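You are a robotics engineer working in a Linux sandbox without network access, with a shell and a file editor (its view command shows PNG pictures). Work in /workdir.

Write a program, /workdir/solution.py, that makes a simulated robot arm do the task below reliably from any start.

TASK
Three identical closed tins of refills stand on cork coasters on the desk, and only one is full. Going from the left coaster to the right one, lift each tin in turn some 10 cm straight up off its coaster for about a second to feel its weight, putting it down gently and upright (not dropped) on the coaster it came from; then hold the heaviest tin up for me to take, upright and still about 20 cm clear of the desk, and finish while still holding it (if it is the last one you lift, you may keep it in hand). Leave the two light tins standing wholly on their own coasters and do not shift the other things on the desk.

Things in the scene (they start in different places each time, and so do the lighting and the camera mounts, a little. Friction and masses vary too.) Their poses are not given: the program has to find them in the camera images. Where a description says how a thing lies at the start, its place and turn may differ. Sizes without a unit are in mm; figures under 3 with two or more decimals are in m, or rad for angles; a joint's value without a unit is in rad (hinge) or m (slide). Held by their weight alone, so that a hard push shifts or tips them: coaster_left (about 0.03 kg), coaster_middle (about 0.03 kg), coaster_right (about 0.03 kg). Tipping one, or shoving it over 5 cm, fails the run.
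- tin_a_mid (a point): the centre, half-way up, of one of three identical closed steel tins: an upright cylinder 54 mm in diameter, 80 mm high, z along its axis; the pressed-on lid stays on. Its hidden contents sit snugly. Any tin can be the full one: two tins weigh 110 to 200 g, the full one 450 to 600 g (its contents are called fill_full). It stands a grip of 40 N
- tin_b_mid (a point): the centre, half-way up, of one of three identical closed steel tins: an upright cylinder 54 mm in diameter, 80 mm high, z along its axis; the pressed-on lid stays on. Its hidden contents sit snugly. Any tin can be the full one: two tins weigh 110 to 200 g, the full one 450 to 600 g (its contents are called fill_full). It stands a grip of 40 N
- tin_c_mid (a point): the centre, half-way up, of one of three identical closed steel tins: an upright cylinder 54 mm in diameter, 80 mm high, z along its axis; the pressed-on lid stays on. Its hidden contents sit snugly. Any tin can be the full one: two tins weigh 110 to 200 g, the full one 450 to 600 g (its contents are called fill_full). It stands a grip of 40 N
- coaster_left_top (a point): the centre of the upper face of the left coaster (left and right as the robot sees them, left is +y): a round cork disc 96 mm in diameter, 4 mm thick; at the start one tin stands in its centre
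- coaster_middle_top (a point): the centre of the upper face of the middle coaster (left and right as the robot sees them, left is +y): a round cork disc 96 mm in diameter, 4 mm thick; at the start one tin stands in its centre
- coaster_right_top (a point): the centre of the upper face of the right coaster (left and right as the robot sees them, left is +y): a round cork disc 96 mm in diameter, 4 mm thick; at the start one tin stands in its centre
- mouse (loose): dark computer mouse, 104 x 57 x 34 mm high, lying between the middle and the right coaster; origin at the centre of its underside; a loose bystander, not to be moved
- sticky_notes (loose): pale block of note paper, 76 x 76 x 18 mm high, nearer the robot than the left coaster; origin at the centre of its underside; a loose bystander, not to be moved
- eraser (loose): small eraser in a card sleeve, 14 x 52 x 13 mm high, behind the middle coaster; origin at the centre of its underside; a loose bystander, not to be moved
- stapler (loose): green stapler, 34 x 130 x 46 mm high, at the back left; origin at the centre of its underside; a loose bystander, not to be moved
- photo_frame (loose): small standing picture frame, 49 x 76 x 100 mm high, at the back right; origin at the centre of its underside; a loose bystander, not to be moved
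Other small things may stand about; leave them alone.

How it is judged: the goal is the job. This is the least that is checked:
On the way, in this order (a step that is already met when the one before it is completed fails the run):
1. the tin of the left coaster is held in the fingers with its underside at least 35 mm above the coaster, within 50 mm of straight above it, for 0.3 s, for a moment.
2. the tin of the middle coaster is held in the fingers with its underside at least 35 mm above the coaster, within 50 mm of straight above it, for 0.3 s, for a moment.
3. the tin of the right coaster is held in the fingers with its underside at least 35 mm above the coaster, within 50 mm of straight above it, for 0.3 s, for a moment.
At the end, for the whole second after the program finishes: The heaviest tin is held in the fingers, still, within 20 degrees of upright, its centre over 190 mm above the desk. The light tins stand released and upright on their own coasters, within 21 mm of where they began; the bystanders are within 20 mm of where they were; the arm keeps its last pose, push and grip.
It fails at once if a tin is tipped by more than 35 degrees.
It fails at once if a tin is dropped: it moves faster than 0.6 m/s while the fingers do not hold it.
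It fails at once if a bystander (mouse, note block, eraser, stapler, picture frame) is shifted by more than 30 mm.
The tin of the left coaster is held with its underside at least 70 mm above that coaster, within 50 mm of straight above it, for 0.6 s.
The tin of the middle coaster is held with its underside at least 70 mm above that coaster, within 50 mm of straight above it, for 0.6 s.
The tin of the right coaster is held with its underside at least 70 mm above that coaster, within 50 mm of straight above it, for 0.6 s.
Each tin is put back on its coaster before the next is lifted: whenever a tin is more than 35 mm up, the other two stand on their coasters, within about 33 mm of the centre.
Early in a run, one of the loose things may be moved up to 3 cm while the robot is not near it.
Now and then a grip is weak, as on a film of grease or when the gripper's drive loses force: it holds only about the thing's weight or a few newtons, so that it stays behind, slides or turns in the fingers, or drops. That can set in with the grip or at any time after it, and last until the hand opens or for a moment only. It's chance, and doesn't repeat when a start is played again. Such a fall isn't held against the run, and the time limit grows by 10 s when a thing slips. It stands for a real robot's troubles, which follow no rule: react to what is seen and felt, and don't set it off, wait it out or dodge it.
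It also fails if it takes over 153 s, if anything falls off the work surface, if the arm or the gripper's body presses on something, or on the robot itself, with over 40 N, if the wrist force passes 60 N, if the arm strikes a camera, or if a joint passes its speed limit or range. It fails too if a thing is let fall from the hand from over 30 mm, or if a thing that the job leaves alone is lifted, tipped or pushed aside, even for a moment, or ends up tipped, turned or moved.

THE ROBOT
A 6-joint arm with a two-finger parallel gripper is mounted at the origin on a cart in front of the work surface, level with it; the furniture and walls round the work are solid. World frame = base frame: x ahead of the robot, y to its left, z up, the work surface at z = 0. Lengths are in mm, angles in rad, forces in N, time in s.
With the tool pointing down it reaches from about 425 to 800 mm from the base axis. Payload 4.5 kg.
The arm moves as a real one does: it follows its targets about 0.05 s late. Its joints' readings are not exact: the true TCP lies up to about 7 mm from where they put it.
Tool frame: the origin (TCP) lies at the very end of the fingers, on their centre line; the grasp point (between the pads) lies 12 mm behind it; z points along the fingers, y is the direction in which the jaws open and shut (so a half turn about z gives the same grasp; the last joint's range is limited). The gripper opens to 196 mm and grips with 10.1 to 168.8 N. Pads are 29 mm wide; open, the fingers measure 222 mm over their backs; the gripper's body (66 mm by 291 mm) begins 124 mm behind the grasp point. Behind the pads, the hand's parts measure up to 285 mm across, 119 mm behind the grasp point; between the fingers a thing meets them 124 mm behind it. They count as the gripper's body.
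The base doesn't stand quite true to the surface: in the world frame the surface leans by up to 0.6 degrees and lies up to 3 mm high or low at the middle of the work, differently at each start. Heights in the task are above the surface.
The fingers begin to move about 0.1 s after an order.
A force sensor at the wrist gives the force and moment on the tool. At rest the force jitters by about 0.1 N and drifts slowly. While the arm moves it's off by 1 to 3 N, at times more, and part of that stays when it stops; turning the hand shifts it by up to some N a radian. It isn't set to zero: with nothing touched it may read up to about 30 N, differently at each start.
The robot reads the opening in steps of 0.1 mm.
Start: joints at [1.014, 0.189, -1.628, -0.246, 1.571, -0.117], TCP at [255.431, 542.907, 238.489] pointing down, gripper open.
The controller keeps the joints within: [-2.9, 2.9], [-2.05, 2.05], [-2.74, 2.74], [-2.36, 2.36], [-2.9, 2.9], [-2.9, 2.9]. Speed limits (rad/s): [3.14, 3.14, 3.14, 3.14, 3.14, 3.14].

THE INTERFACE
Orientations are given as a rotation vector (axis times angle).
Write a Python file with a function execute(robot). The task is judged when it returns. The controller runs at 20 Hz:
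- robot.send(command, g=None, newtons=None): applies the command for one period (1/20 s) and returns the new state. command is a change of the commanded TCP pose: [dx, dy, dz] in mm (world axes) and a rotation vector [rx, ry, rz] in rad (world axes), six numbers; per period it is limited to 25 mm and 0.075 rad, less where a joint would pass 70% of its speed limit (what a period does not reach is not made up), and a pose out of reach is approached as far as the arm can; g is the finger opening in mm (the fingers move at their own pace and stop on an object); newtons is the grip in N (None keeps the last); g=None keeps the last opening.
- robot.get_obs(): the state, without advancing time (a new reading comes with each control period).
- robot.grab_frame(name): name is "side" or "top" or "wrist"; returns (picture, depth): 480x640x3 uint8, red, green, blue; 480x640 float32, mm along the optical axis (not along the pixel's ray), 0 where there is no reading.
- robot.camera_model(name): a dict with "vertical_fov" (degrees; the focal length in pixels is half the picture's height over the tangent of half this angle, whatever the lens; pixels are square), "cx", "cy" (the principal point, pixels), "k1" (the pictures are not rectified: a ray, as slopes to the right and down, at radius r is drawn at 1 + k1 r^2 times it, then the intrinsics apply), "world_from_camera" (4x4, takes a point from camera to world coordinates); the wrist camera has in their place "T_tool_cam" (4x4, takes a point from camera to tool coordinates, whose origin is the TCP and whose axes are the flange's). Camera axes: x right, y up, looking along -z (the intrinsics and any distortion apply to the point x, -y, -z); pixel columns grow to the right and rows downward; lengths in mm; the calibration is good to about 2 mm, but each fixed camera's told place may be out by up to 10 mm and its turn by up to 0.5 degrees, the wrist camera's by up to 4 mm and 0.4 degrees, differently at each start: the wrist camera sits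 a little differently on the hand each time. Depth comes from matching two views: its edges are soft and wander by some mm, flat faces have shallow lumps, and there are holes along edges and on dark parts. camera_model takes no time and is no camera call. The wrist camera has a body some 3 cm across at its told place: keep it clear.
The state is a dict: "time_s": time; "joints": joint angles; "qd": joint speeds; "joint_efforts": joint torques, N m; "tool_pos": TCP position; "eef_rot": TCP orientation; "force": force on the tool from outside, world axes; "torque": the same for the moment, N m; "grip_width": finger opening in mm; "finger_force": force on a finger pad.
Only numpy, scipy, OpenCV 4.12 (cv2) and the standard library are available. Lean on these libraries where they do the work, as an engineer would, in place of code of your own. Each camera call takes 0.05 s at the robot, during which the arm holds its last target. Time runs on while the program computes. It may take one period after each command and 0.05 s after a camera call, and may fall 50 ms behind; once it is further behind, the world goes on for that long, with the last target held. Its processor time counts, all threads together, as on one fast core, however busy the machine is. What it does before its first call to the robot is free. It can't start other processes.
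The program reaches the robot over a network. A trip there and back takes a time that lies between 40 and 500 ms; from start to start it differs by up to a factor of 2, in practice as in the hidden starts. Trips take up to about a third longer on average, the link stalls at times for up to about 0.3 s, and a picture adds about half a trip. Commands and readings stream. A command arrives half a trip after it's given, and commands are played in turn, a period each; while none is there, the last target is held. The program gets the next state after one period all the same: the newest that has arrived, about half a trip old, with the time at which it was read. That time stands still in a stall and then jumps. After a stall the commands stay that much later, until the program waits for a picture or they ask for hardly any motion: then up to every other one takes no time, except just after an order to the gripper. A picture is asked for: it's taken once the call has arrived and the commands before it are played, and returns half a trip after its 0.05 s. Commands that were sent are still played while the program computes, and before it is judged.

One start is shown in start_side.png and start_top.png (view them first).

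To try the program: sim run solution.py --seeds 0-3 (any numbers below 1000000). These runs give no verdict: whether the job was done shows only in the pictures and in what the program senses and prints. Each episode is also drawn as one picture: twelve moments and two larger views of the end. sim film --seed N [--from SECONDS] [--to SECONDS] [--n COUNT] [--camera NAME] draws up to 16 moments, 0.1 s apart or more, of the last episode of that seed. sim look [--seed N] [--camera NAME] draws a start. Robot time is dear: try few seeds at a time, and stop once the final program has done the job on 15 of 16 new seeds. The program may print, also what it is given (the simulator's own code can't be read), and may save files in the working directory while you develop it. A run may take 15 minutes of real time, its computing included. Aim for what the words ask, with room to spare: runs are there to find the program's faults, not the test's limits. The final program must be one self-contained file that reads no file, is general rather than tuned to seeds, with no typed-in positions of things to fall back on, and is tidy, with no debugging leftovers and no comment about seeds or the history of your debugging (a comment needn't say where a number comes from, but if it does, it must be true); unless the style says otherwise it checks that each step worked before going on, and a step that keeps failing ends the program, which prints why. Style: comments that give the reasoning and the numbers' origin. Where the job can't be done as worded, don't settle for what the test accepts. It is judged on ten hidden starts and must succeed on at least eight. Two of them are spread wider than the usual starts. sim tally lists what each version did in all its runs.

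View /workdir/start_side.png

View /workdir/start_top.png

```bash
cd /workdir; ls -la; sim --help; sim run --help; sim look --help; sim film --help
```

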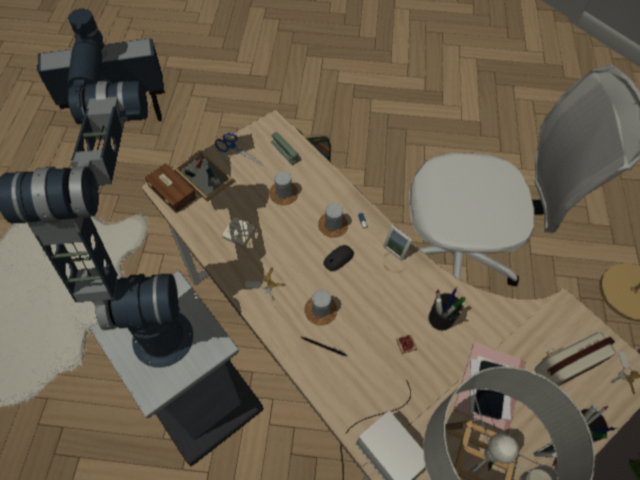

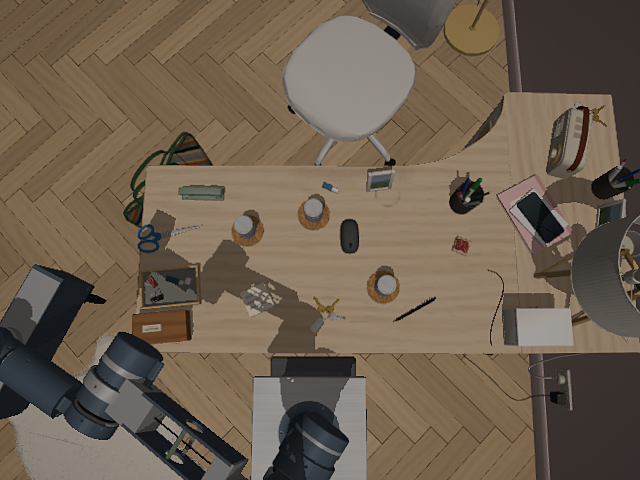

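```text
total 804
drwxr-xr-x  3 agent agent   4096 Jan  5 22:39 .
drwxr-xr-x 23 root  root    4096 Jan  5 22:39 ..
drwxr-xr-x  2 agent agent   4096 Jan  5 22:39 pics
-rw-r--r--  1 agent agent 389131 Jan  1  1970 start_side.png
-rw-r--r--  1 agent agent 414682 Jan  1  1970 start_top.png
usage: sim [-h] {run,look,film,tally} ...

positional arguments:
  {run,look,film,tally}

options:
  -h, --help            show this help message and exit
usage: sim run [-h] [--seeds SEEDS] [--film] program

positional arguments:
  program

options:
  -h, --help     show this help message and exit
  --seeds SEEDS
  --film
usage: sim look [-h] [--seed SEED] [--camera CAMERA]

options:
  -h, --help       show this help message and exit
  --seed SEED
  --camera CAMERA
usage: sim film [-h] [--seed SEED] [--from START] [--to STOP] [--n N]
                [--camera CAMERA]

options:
  -h, --help       show this help message and exit
  --seed SEED
  --from START
  --to STOP
  --n N
  --camera CAMERA
```

```bash
cd /workdir; for s in 1 2 3 4 5 6; do sim look --seed $s --camera top; done; sim look --seed 1 --camera wrist; ls pics; python3 -c "import cv2,scipy,matplotlib;print(1)"; nproc
cat > probe.py <<'E'
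import numpy as np, pickle, time
def execute(robot):
    d={}
    print(robot.get_obs())
    for n in ("top","side","wrist"):
        d[n]=(robot.grab_frame(n),robot.camera_model(n),robot.get_obs())
        print(n,d[n][1],d[n][2]['time_s'])
    pickle.dump(d,open('probe_%d.pkl'%(time.time()*1000%1e8),'wb'))
E
sim run probe.py --seeds 0; ls
```

```text
picture: /workdir/pics/look_1.png
picture: /workdir/pics/look_2.png
picture: /workdir/pics/look_3.png
picture: /workdir/pics/look_4.png
picture: /workdir/pics/look_5.png
picture: /workdir/pics/look_6.png
picture: /workdir/pics/look_7.png
look_1.png
look_2.png
look_3.png
look_4.png
look_5.png
look_6.png
look_7.png
4
seed 0: ran (3.9 s)
  peaks (forces smoothed over 0.04 s; joint_speed as a share of its limit): {'wrist_N': 0.04, 'joint_speed': 0.0}
  printed:
    {'time_s': 0.0, 'joints': array([ 1.01398468,  0.18887297, -1.62874208, -0.2456135 ,  1.57079852,
           -0.11704251]), 'qd': array([ 1.18305197e-03, -1.25865160e-03, -1.83055060e-03, -8.30696520e-05,
           -1.90816359e-03, -3.34092361e-04]), 'joint_efforts': array([-7.82220668e-02, -4.28578351e+01,  2.92777263e+01, -8.23161882e+00,
            8.86961003e-03,  4.81512119e-03]), 'tool_pos': array([255.21911996, 542.54915051, 237.96870026]), 'eef_rot': array([ 2.65204916e+00,  1.68314172e+00, -1.70714375e-03]), 'force': array([  7.64764522,  14.98851791, -25.12424965]), 'torque': array([ 0.33986418, -0.44321517, -0.15965163]), 'finger_force': 0.0, 'grip_width': 196.524}
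    top {'vertical_fov': 54.039174044796496, 'cx': 323.7412851170654, 'cy': 244.06488952510418, 'k1': -0.04225259739761255, 'world_from_camera': array([[-2.55815740e-04,  9.83315050e-01, -1.81910548e-01,
             2.85679990e+02],
           [-9.99993768e-01, -8.92083755e-04, -3.41588348e-03,
            -1.20316308e+01],
           [-3.52116908e-03,  1.81908541e-01,  9.83309150e-01,
             1.35518764e+03],
           [ 0.00000000e+00,  0.00000000e+00,  0.00000000e+00,
             1.00000000e+00]])} 0.575
    side {'vertical_fov': 47.17257218587394, 'cx': 313.5573862185387, 'cy': 236.0501959244997, 'k1': 0.0019356438859737069, 'world_from_camera': array([[ 7.37483751e-01,  5.87803753e-01, -3.32572496e-01,
            -5.13766774e+01],
           [-6.75028977e-01,  6.26020625e-01, -3.90428045e-01,
            -6.76817283e+02],
           [-2.12978280e-02,  5.12430411e-01,  8.58464604e-01,
             1.47521607e+03],
           [ 0.00000000e+00,  0.00000000e+00,  0.00000000e+00,
             1.00000000e+00]])} 1.475
    wrist {'vertical_fov': 61.62864235111495, 'cx': 317.124877432853, 'cy': 232.70947530889444, 'k1': -0.03236040935510025, 'T_tool_cam': array([[-6.18101575e-05,  9.83285644e-01,  1.82069599e-01,
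             6.45879530e+01],
           [ 9.99999929e-01, -6.75777662e-06,  3.75982471e-04,
             1.32036321e+01],
           [ 3.70928552e-04,  1.82069610e-01, -9.83285574e-01,
            -2.45539185e+02],
           [ 0.00000000e+00,  0.00000000e+00,  0.00000000e+00,
             1.00000000e+00]])} 2.3417
1 run
pics
probe.py
probe_14366306.pkl
start_side.png
start_top.png
Traceback (most recent call last):
  File "<string>", line 1, in <module>
    import cv2,scipy,matplotlib;print(1)
    ^^^^^^^^^^^^^^^^^^^^^^^^^^^
ModuleNotFoundError: No module named 'matplotlib'
```

```bash
cd /workdir; python3 -c "
import cv2,numpy as np,pickle,glob
im=[cv2.imread(f'pics/look_{i}.png') for i in range(1,7)]
print(im[0].shape)
cv2.imwrite('m.png',np.vstack([np.hstack(im[i:i+2]) for i in (0,2,4)]))
d=pickle.load(open(glob.glob('probe_*.pkl')[0],'rb'))
r=[]
for n in d:
    (c,z),m,o=d[n]
    lo,hi=np.percentile(z[z>0],[3,60])
    v=cv2.applyColorMap(np.clip((z-lo)/(hi-lo)*255,0,255).astype('uint8'),cv2.COLORMAP_TURBO);v[z==0]=0
    r.append(np.hstack([c[...,::-1],v]))
cv2.imwrite('d.png',np.vstack(r))
"
```

View /workdir/m.png

View /workdir/d.png

```text
(480, 640, 3)
```

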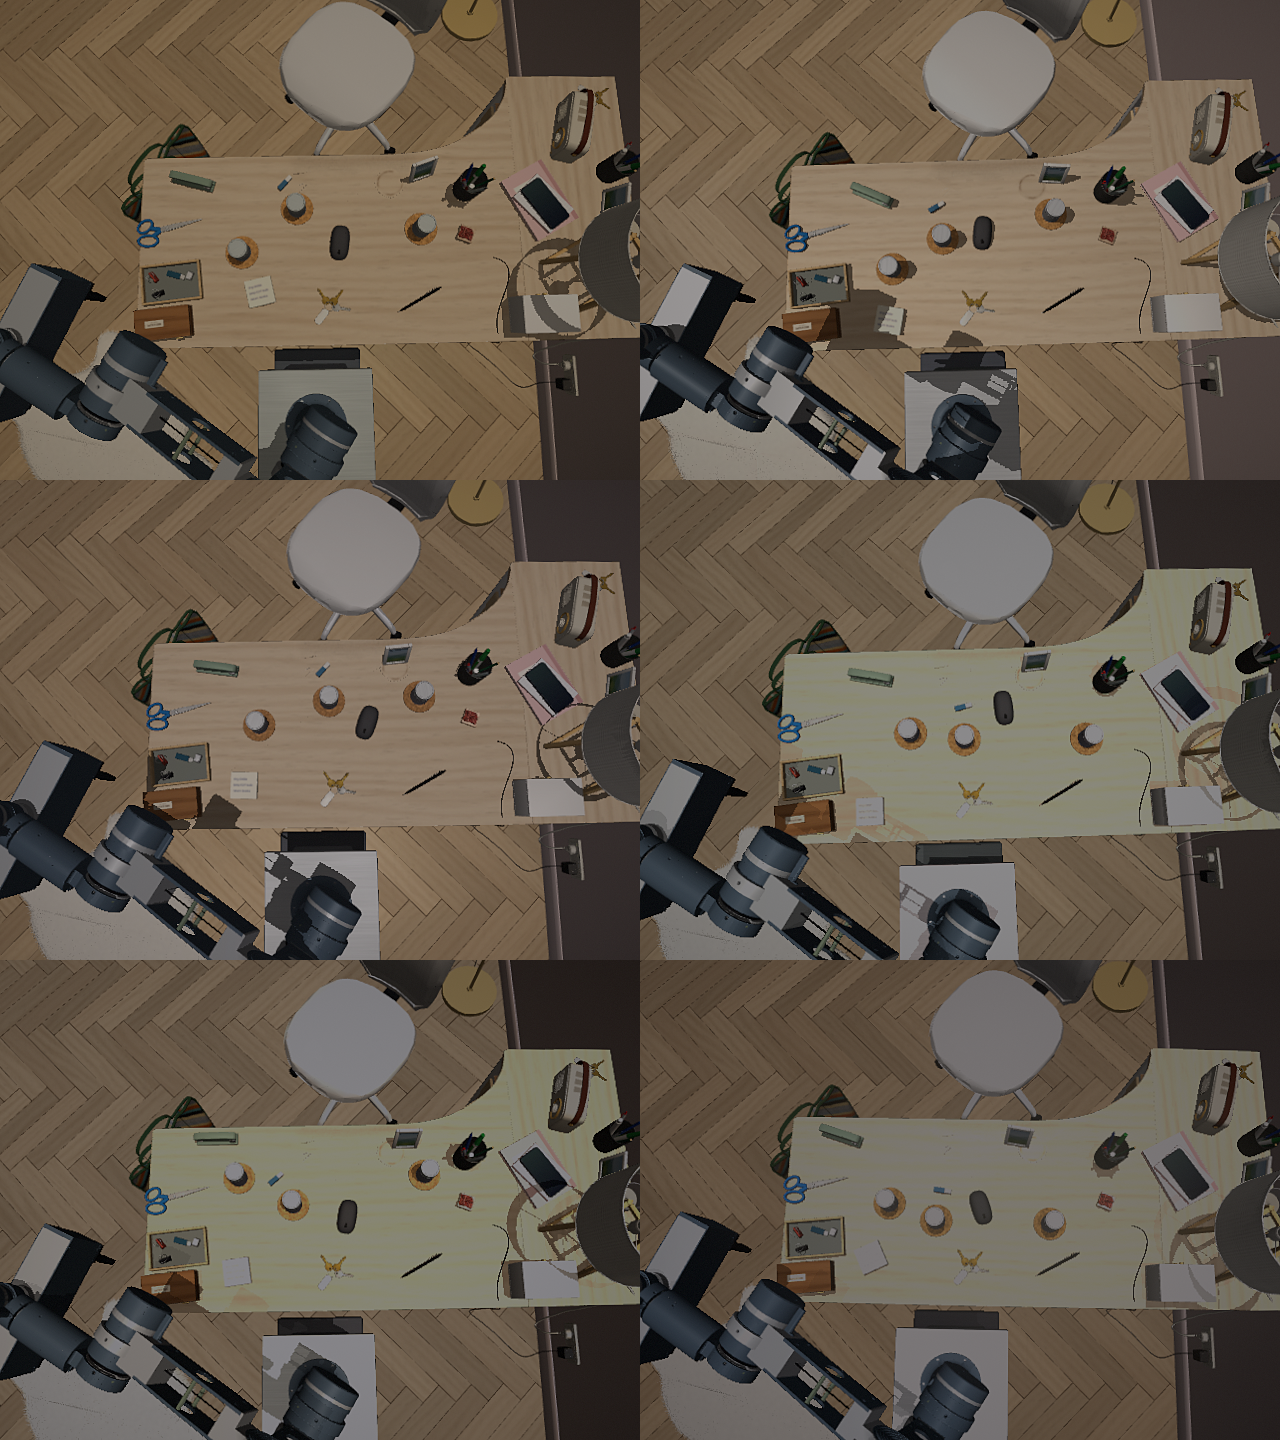

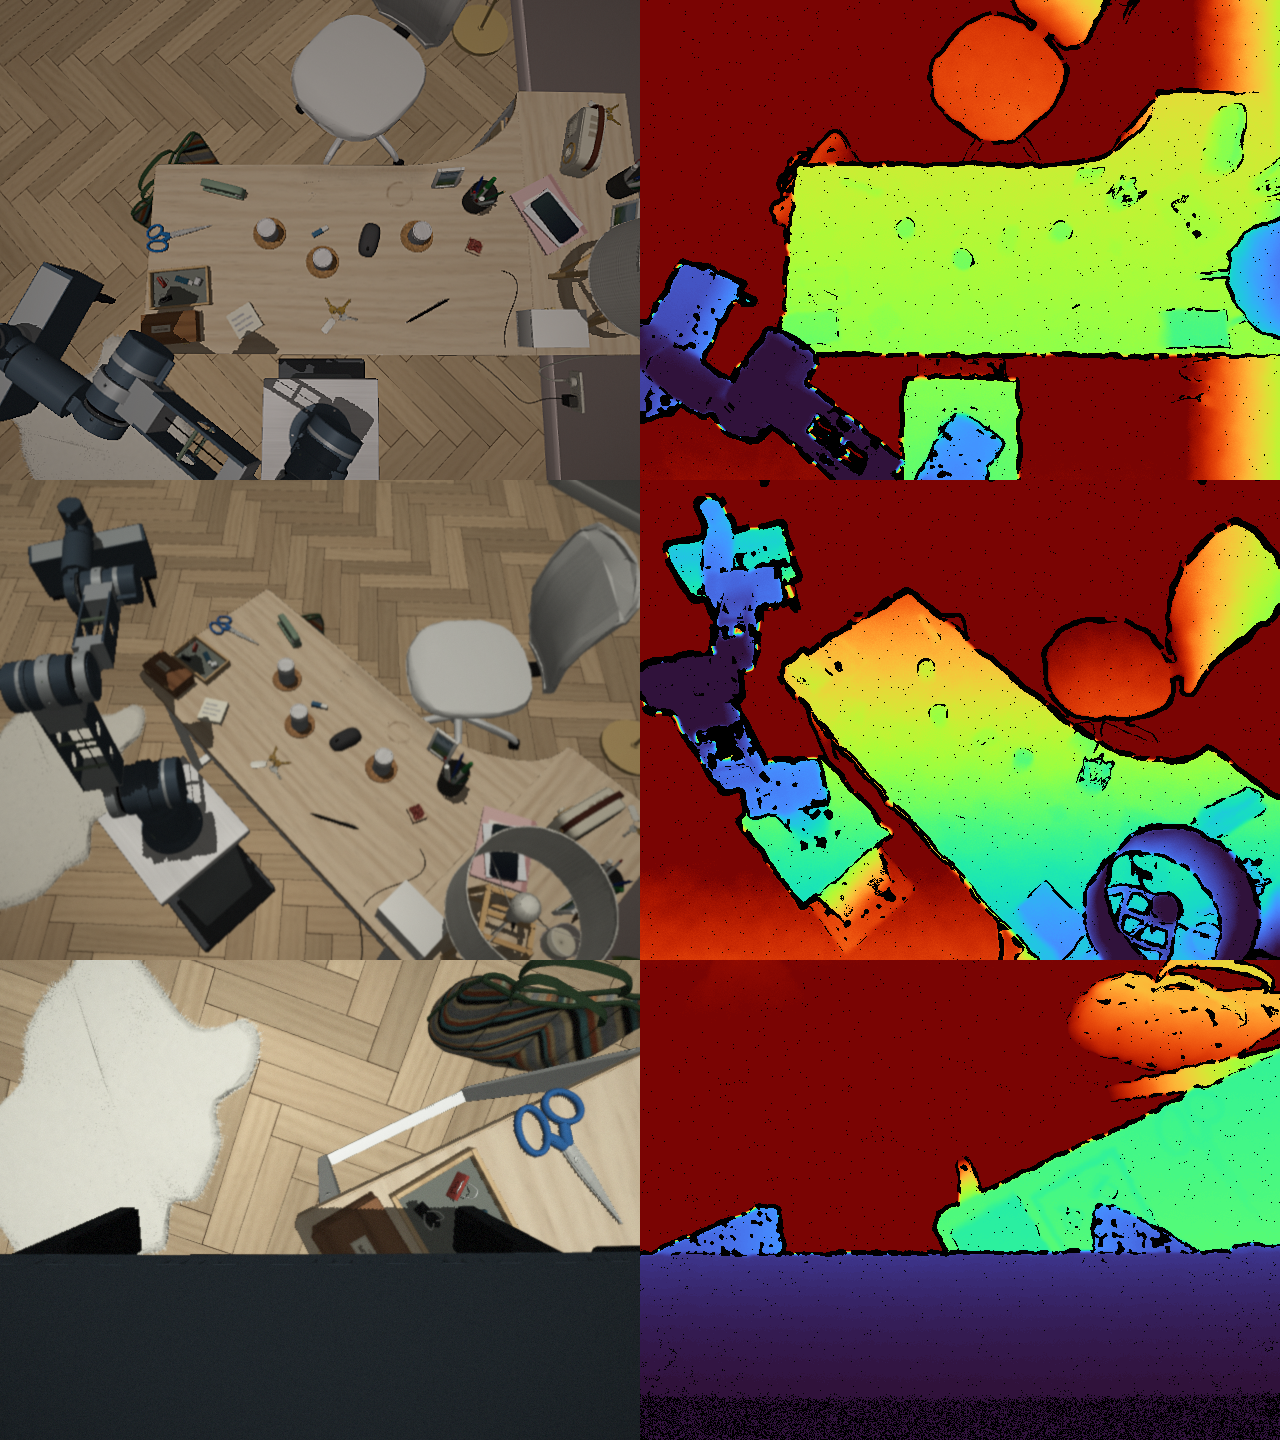

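```bash
cd /workdir; cat > t1.py <<'E'
import cv2,numpy as np,pickle,glob
d=pickle.load(open(glob.glob('probe_*.pkl')[0],'rb'))
def cloud(z,m,T):
    f=240/np.tan(np.radians(m['vertical_fov'])/2)
    u,v=np.meshgrid((np.arange(640)-m['cx'])/f,(np.arange(480)-m['cy'])/f)
    s=1
    for _ in range(4): s=1/(1+m['k1']*(u*u+v*v)*s*s)
    return np.dstack([u*s*z,-v*s*z,-z])@T[:3,:3].T+T[:3,3]
out=[]
for n in('top','side'):
    (c,z),m,o=d[n];P=cloud(z,m,m['world_from_camera'])
    k=(z>0)&(abs(P[...,2])<25)&(P[...,0]>300)&(P[...,0]<750)&(abs(P[...,1])<450)
    p=P[k]
    for i in range(4):
        A=np.c_[p[:,:2],np.ones(len(p))];w=np.linalg.lstsq(A,p[:,2],rcond=None)[0];r=p[:,2]-A@w;p=p[abs(r)<2.5*r.std()]
    print(w,r.std())
    h=P[...,2]-P[...,:2]@w[:2]-w[2]
    v=cv2.applyColorMap(np.clip((h+20)/200*255,0,255).astype('uint8'),cv2.COLORMAP_TURBO);v[z==0]=0
    out.append(cv2.resize(v[120:380,130:560],None,fx=3,fy=3,interpolation=0))
    N,l,st,ce=cv2.connectedComponentsWithStats(((h>60)&(h<250)&(z>0)).astype('uint8'))
    for i in range(1,N):
        if st[i,4]>30: print(st[i,4],P[l==i].mean(0).round(),np.percentile(h[l==i],[50,90,100]).round())
cv2.imwrite('d.png',np.vstack(out))
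(c,z),m,o=d['wrist'];P=cloud(z,m,m['T_tool_cam'])
for r in (255,270,285):
  for cc in (30,60,90,110,120,130,135,460,465,475,490,520,545): print(r,cc,P[r,cc].round(1),z[r,cc]>0)
E
python3 t1.py
```

View /workdir/d.png

```text
[-3.72340496e-03  7.49137236e-03  1.23159205e+01] 3.513603236781379
585 [1195. -973.   80.] [ 76. 101. 113.]
1995 [ 820. -754.  113.] [115. 138. 155.]
518 [ 709. -884.   86.] [ 81. 103. 132.]
184 [ 728. -364.   84.] [77. 90. 96.]
468 [ 665. -457.   88.] [ 79. 100. 126.]
203 [ 618. -886.   82.] [ 77.  97. 108.]
242 [566. 154.  88.] [78. 84. 89.]
274 [ 556. -275.   87.] [80. 86. 92.]
278 [478.  -3.  88.] [79. 83. 90.]
127 [ 431. -679.  136.] [117. 233. 249.]
2361 [ 292. -627.  108.] [102. 108. 249.]
120 [ 79. -24. 201.] [206. 243. 248.]
[-0.009125    0.01249797 -0.42938226] 5.013235151446958
6423 [1462. -324.  147.] [171. 233. 250.]
58 [382. 617. 179.] [186. 238. 244.]
176 [549. 151.  71.] [76. 83. 89.]
225 [465.   1.  70.] [76. 83. 86.]
191 [ 718. -358.   60.] [72. 81. 86.]
239 [ 545. -272.   68.] [78. 85. 92.]
545 [ 652. -446.   72.] [ 82. 106. 128.]
40 [ 58. -41. 205.] [213. 245. 248.]
1940 [ 806. -761.  101.] [118. 142. 156.]
994 [-26. -39. 141.] [138. 216. 250.]
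37 [ 540. -685.  168.] [218. 245. 248.]
235 [ 722. -894.   85.] [100. 130. 238.]
44 [ 566. -790.  188.] [227. 243. 248.]
2782 [ 275. -627.   90.] [104. 109. 160.]
573 [ 407. -726.  176.] [205. 225. 248.]
779 [ 624. -962.  147.] [170. 235. 250.]
64 [ 581. -875.   66.] [ 81. 100. 138.]
372 [ 386. -818.  193.] [214. 232. 250.]
497 [ 510. -897.   59.] [ 72.  95. 128.]
96 [ 282. -735.  155.] [188. 241. 250.]
255 30 [-228.9 -884.7  956.9] True
255 60 [-229.5 -790.5  960.5] True
255 90 [-227.6 -690.3  953.2] True
255 110 [  10.5 -105.4  -23.5] True
255 120 [  64.6   13.2 -245.5] False
255 130 [  8.1 -98.6 -13.4] True
255 135 [   5.6 -100.5   -3.1] True
255 460 [  8.1  98.1 -13.5] True
255 465 [  9.8  98.6 -20.2] True
255 475 [ 11.1 102.2 -25.8] True
255 490 [  2.9 125.7   7.9] True
255 520 [-52.8 264.8 236.3] True
255 545 [-52.9 296.5 236.4] True
270 30 [-278.4 -893.9  960.3] True
270 60 [  64.6   13.2 -245.5] False
270 90 [   9.6 -101.3  -51.9] True
270 110 [  6.5 -97.1 -40.6] True
270 120 [  3.  -97.9 -28.4] True
270 130 [ -0.6 -98.5 -15.4] True
270 135 [ -1.9 -97.5 -11.1] True
270 460 [ -1.6  99.4 -11.6] True
270 465 [  1.2  98.7 -21.6] True
270 475 [  4.5  99.8 -33.3] True
270 490 [  9.8  99.6 -52.3] True
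270 520 [  64.6   13.2 -245.5] False
270 545 [-71.6 297.3 234.3] True
285 30 [  64.6   13.2 -245.5] False
285 60 [  64.6   13.2 -245.5] False
285 90 [  4.  -98.  -58.9] True
285 110 [ -2.  -98.1 -40.1] True
285 120 [  64.6   13.2 -245.5] False
285 130 [  64.6   13.2 -245.5] False
285 135 [-11.2 -98.1 -11.6] True
285 460 [  64.6   13.2 -245.5] False
285 465 [ -7.5  98.9 -22.7] True
285 475 [ -3.   99.  -36.7] True
285 490 [  3.4  98.3 -56.5] True
285 520 [  64.6   13.2 -245.5] False
285 545 [  64.6   13.2 -245.5] False
```

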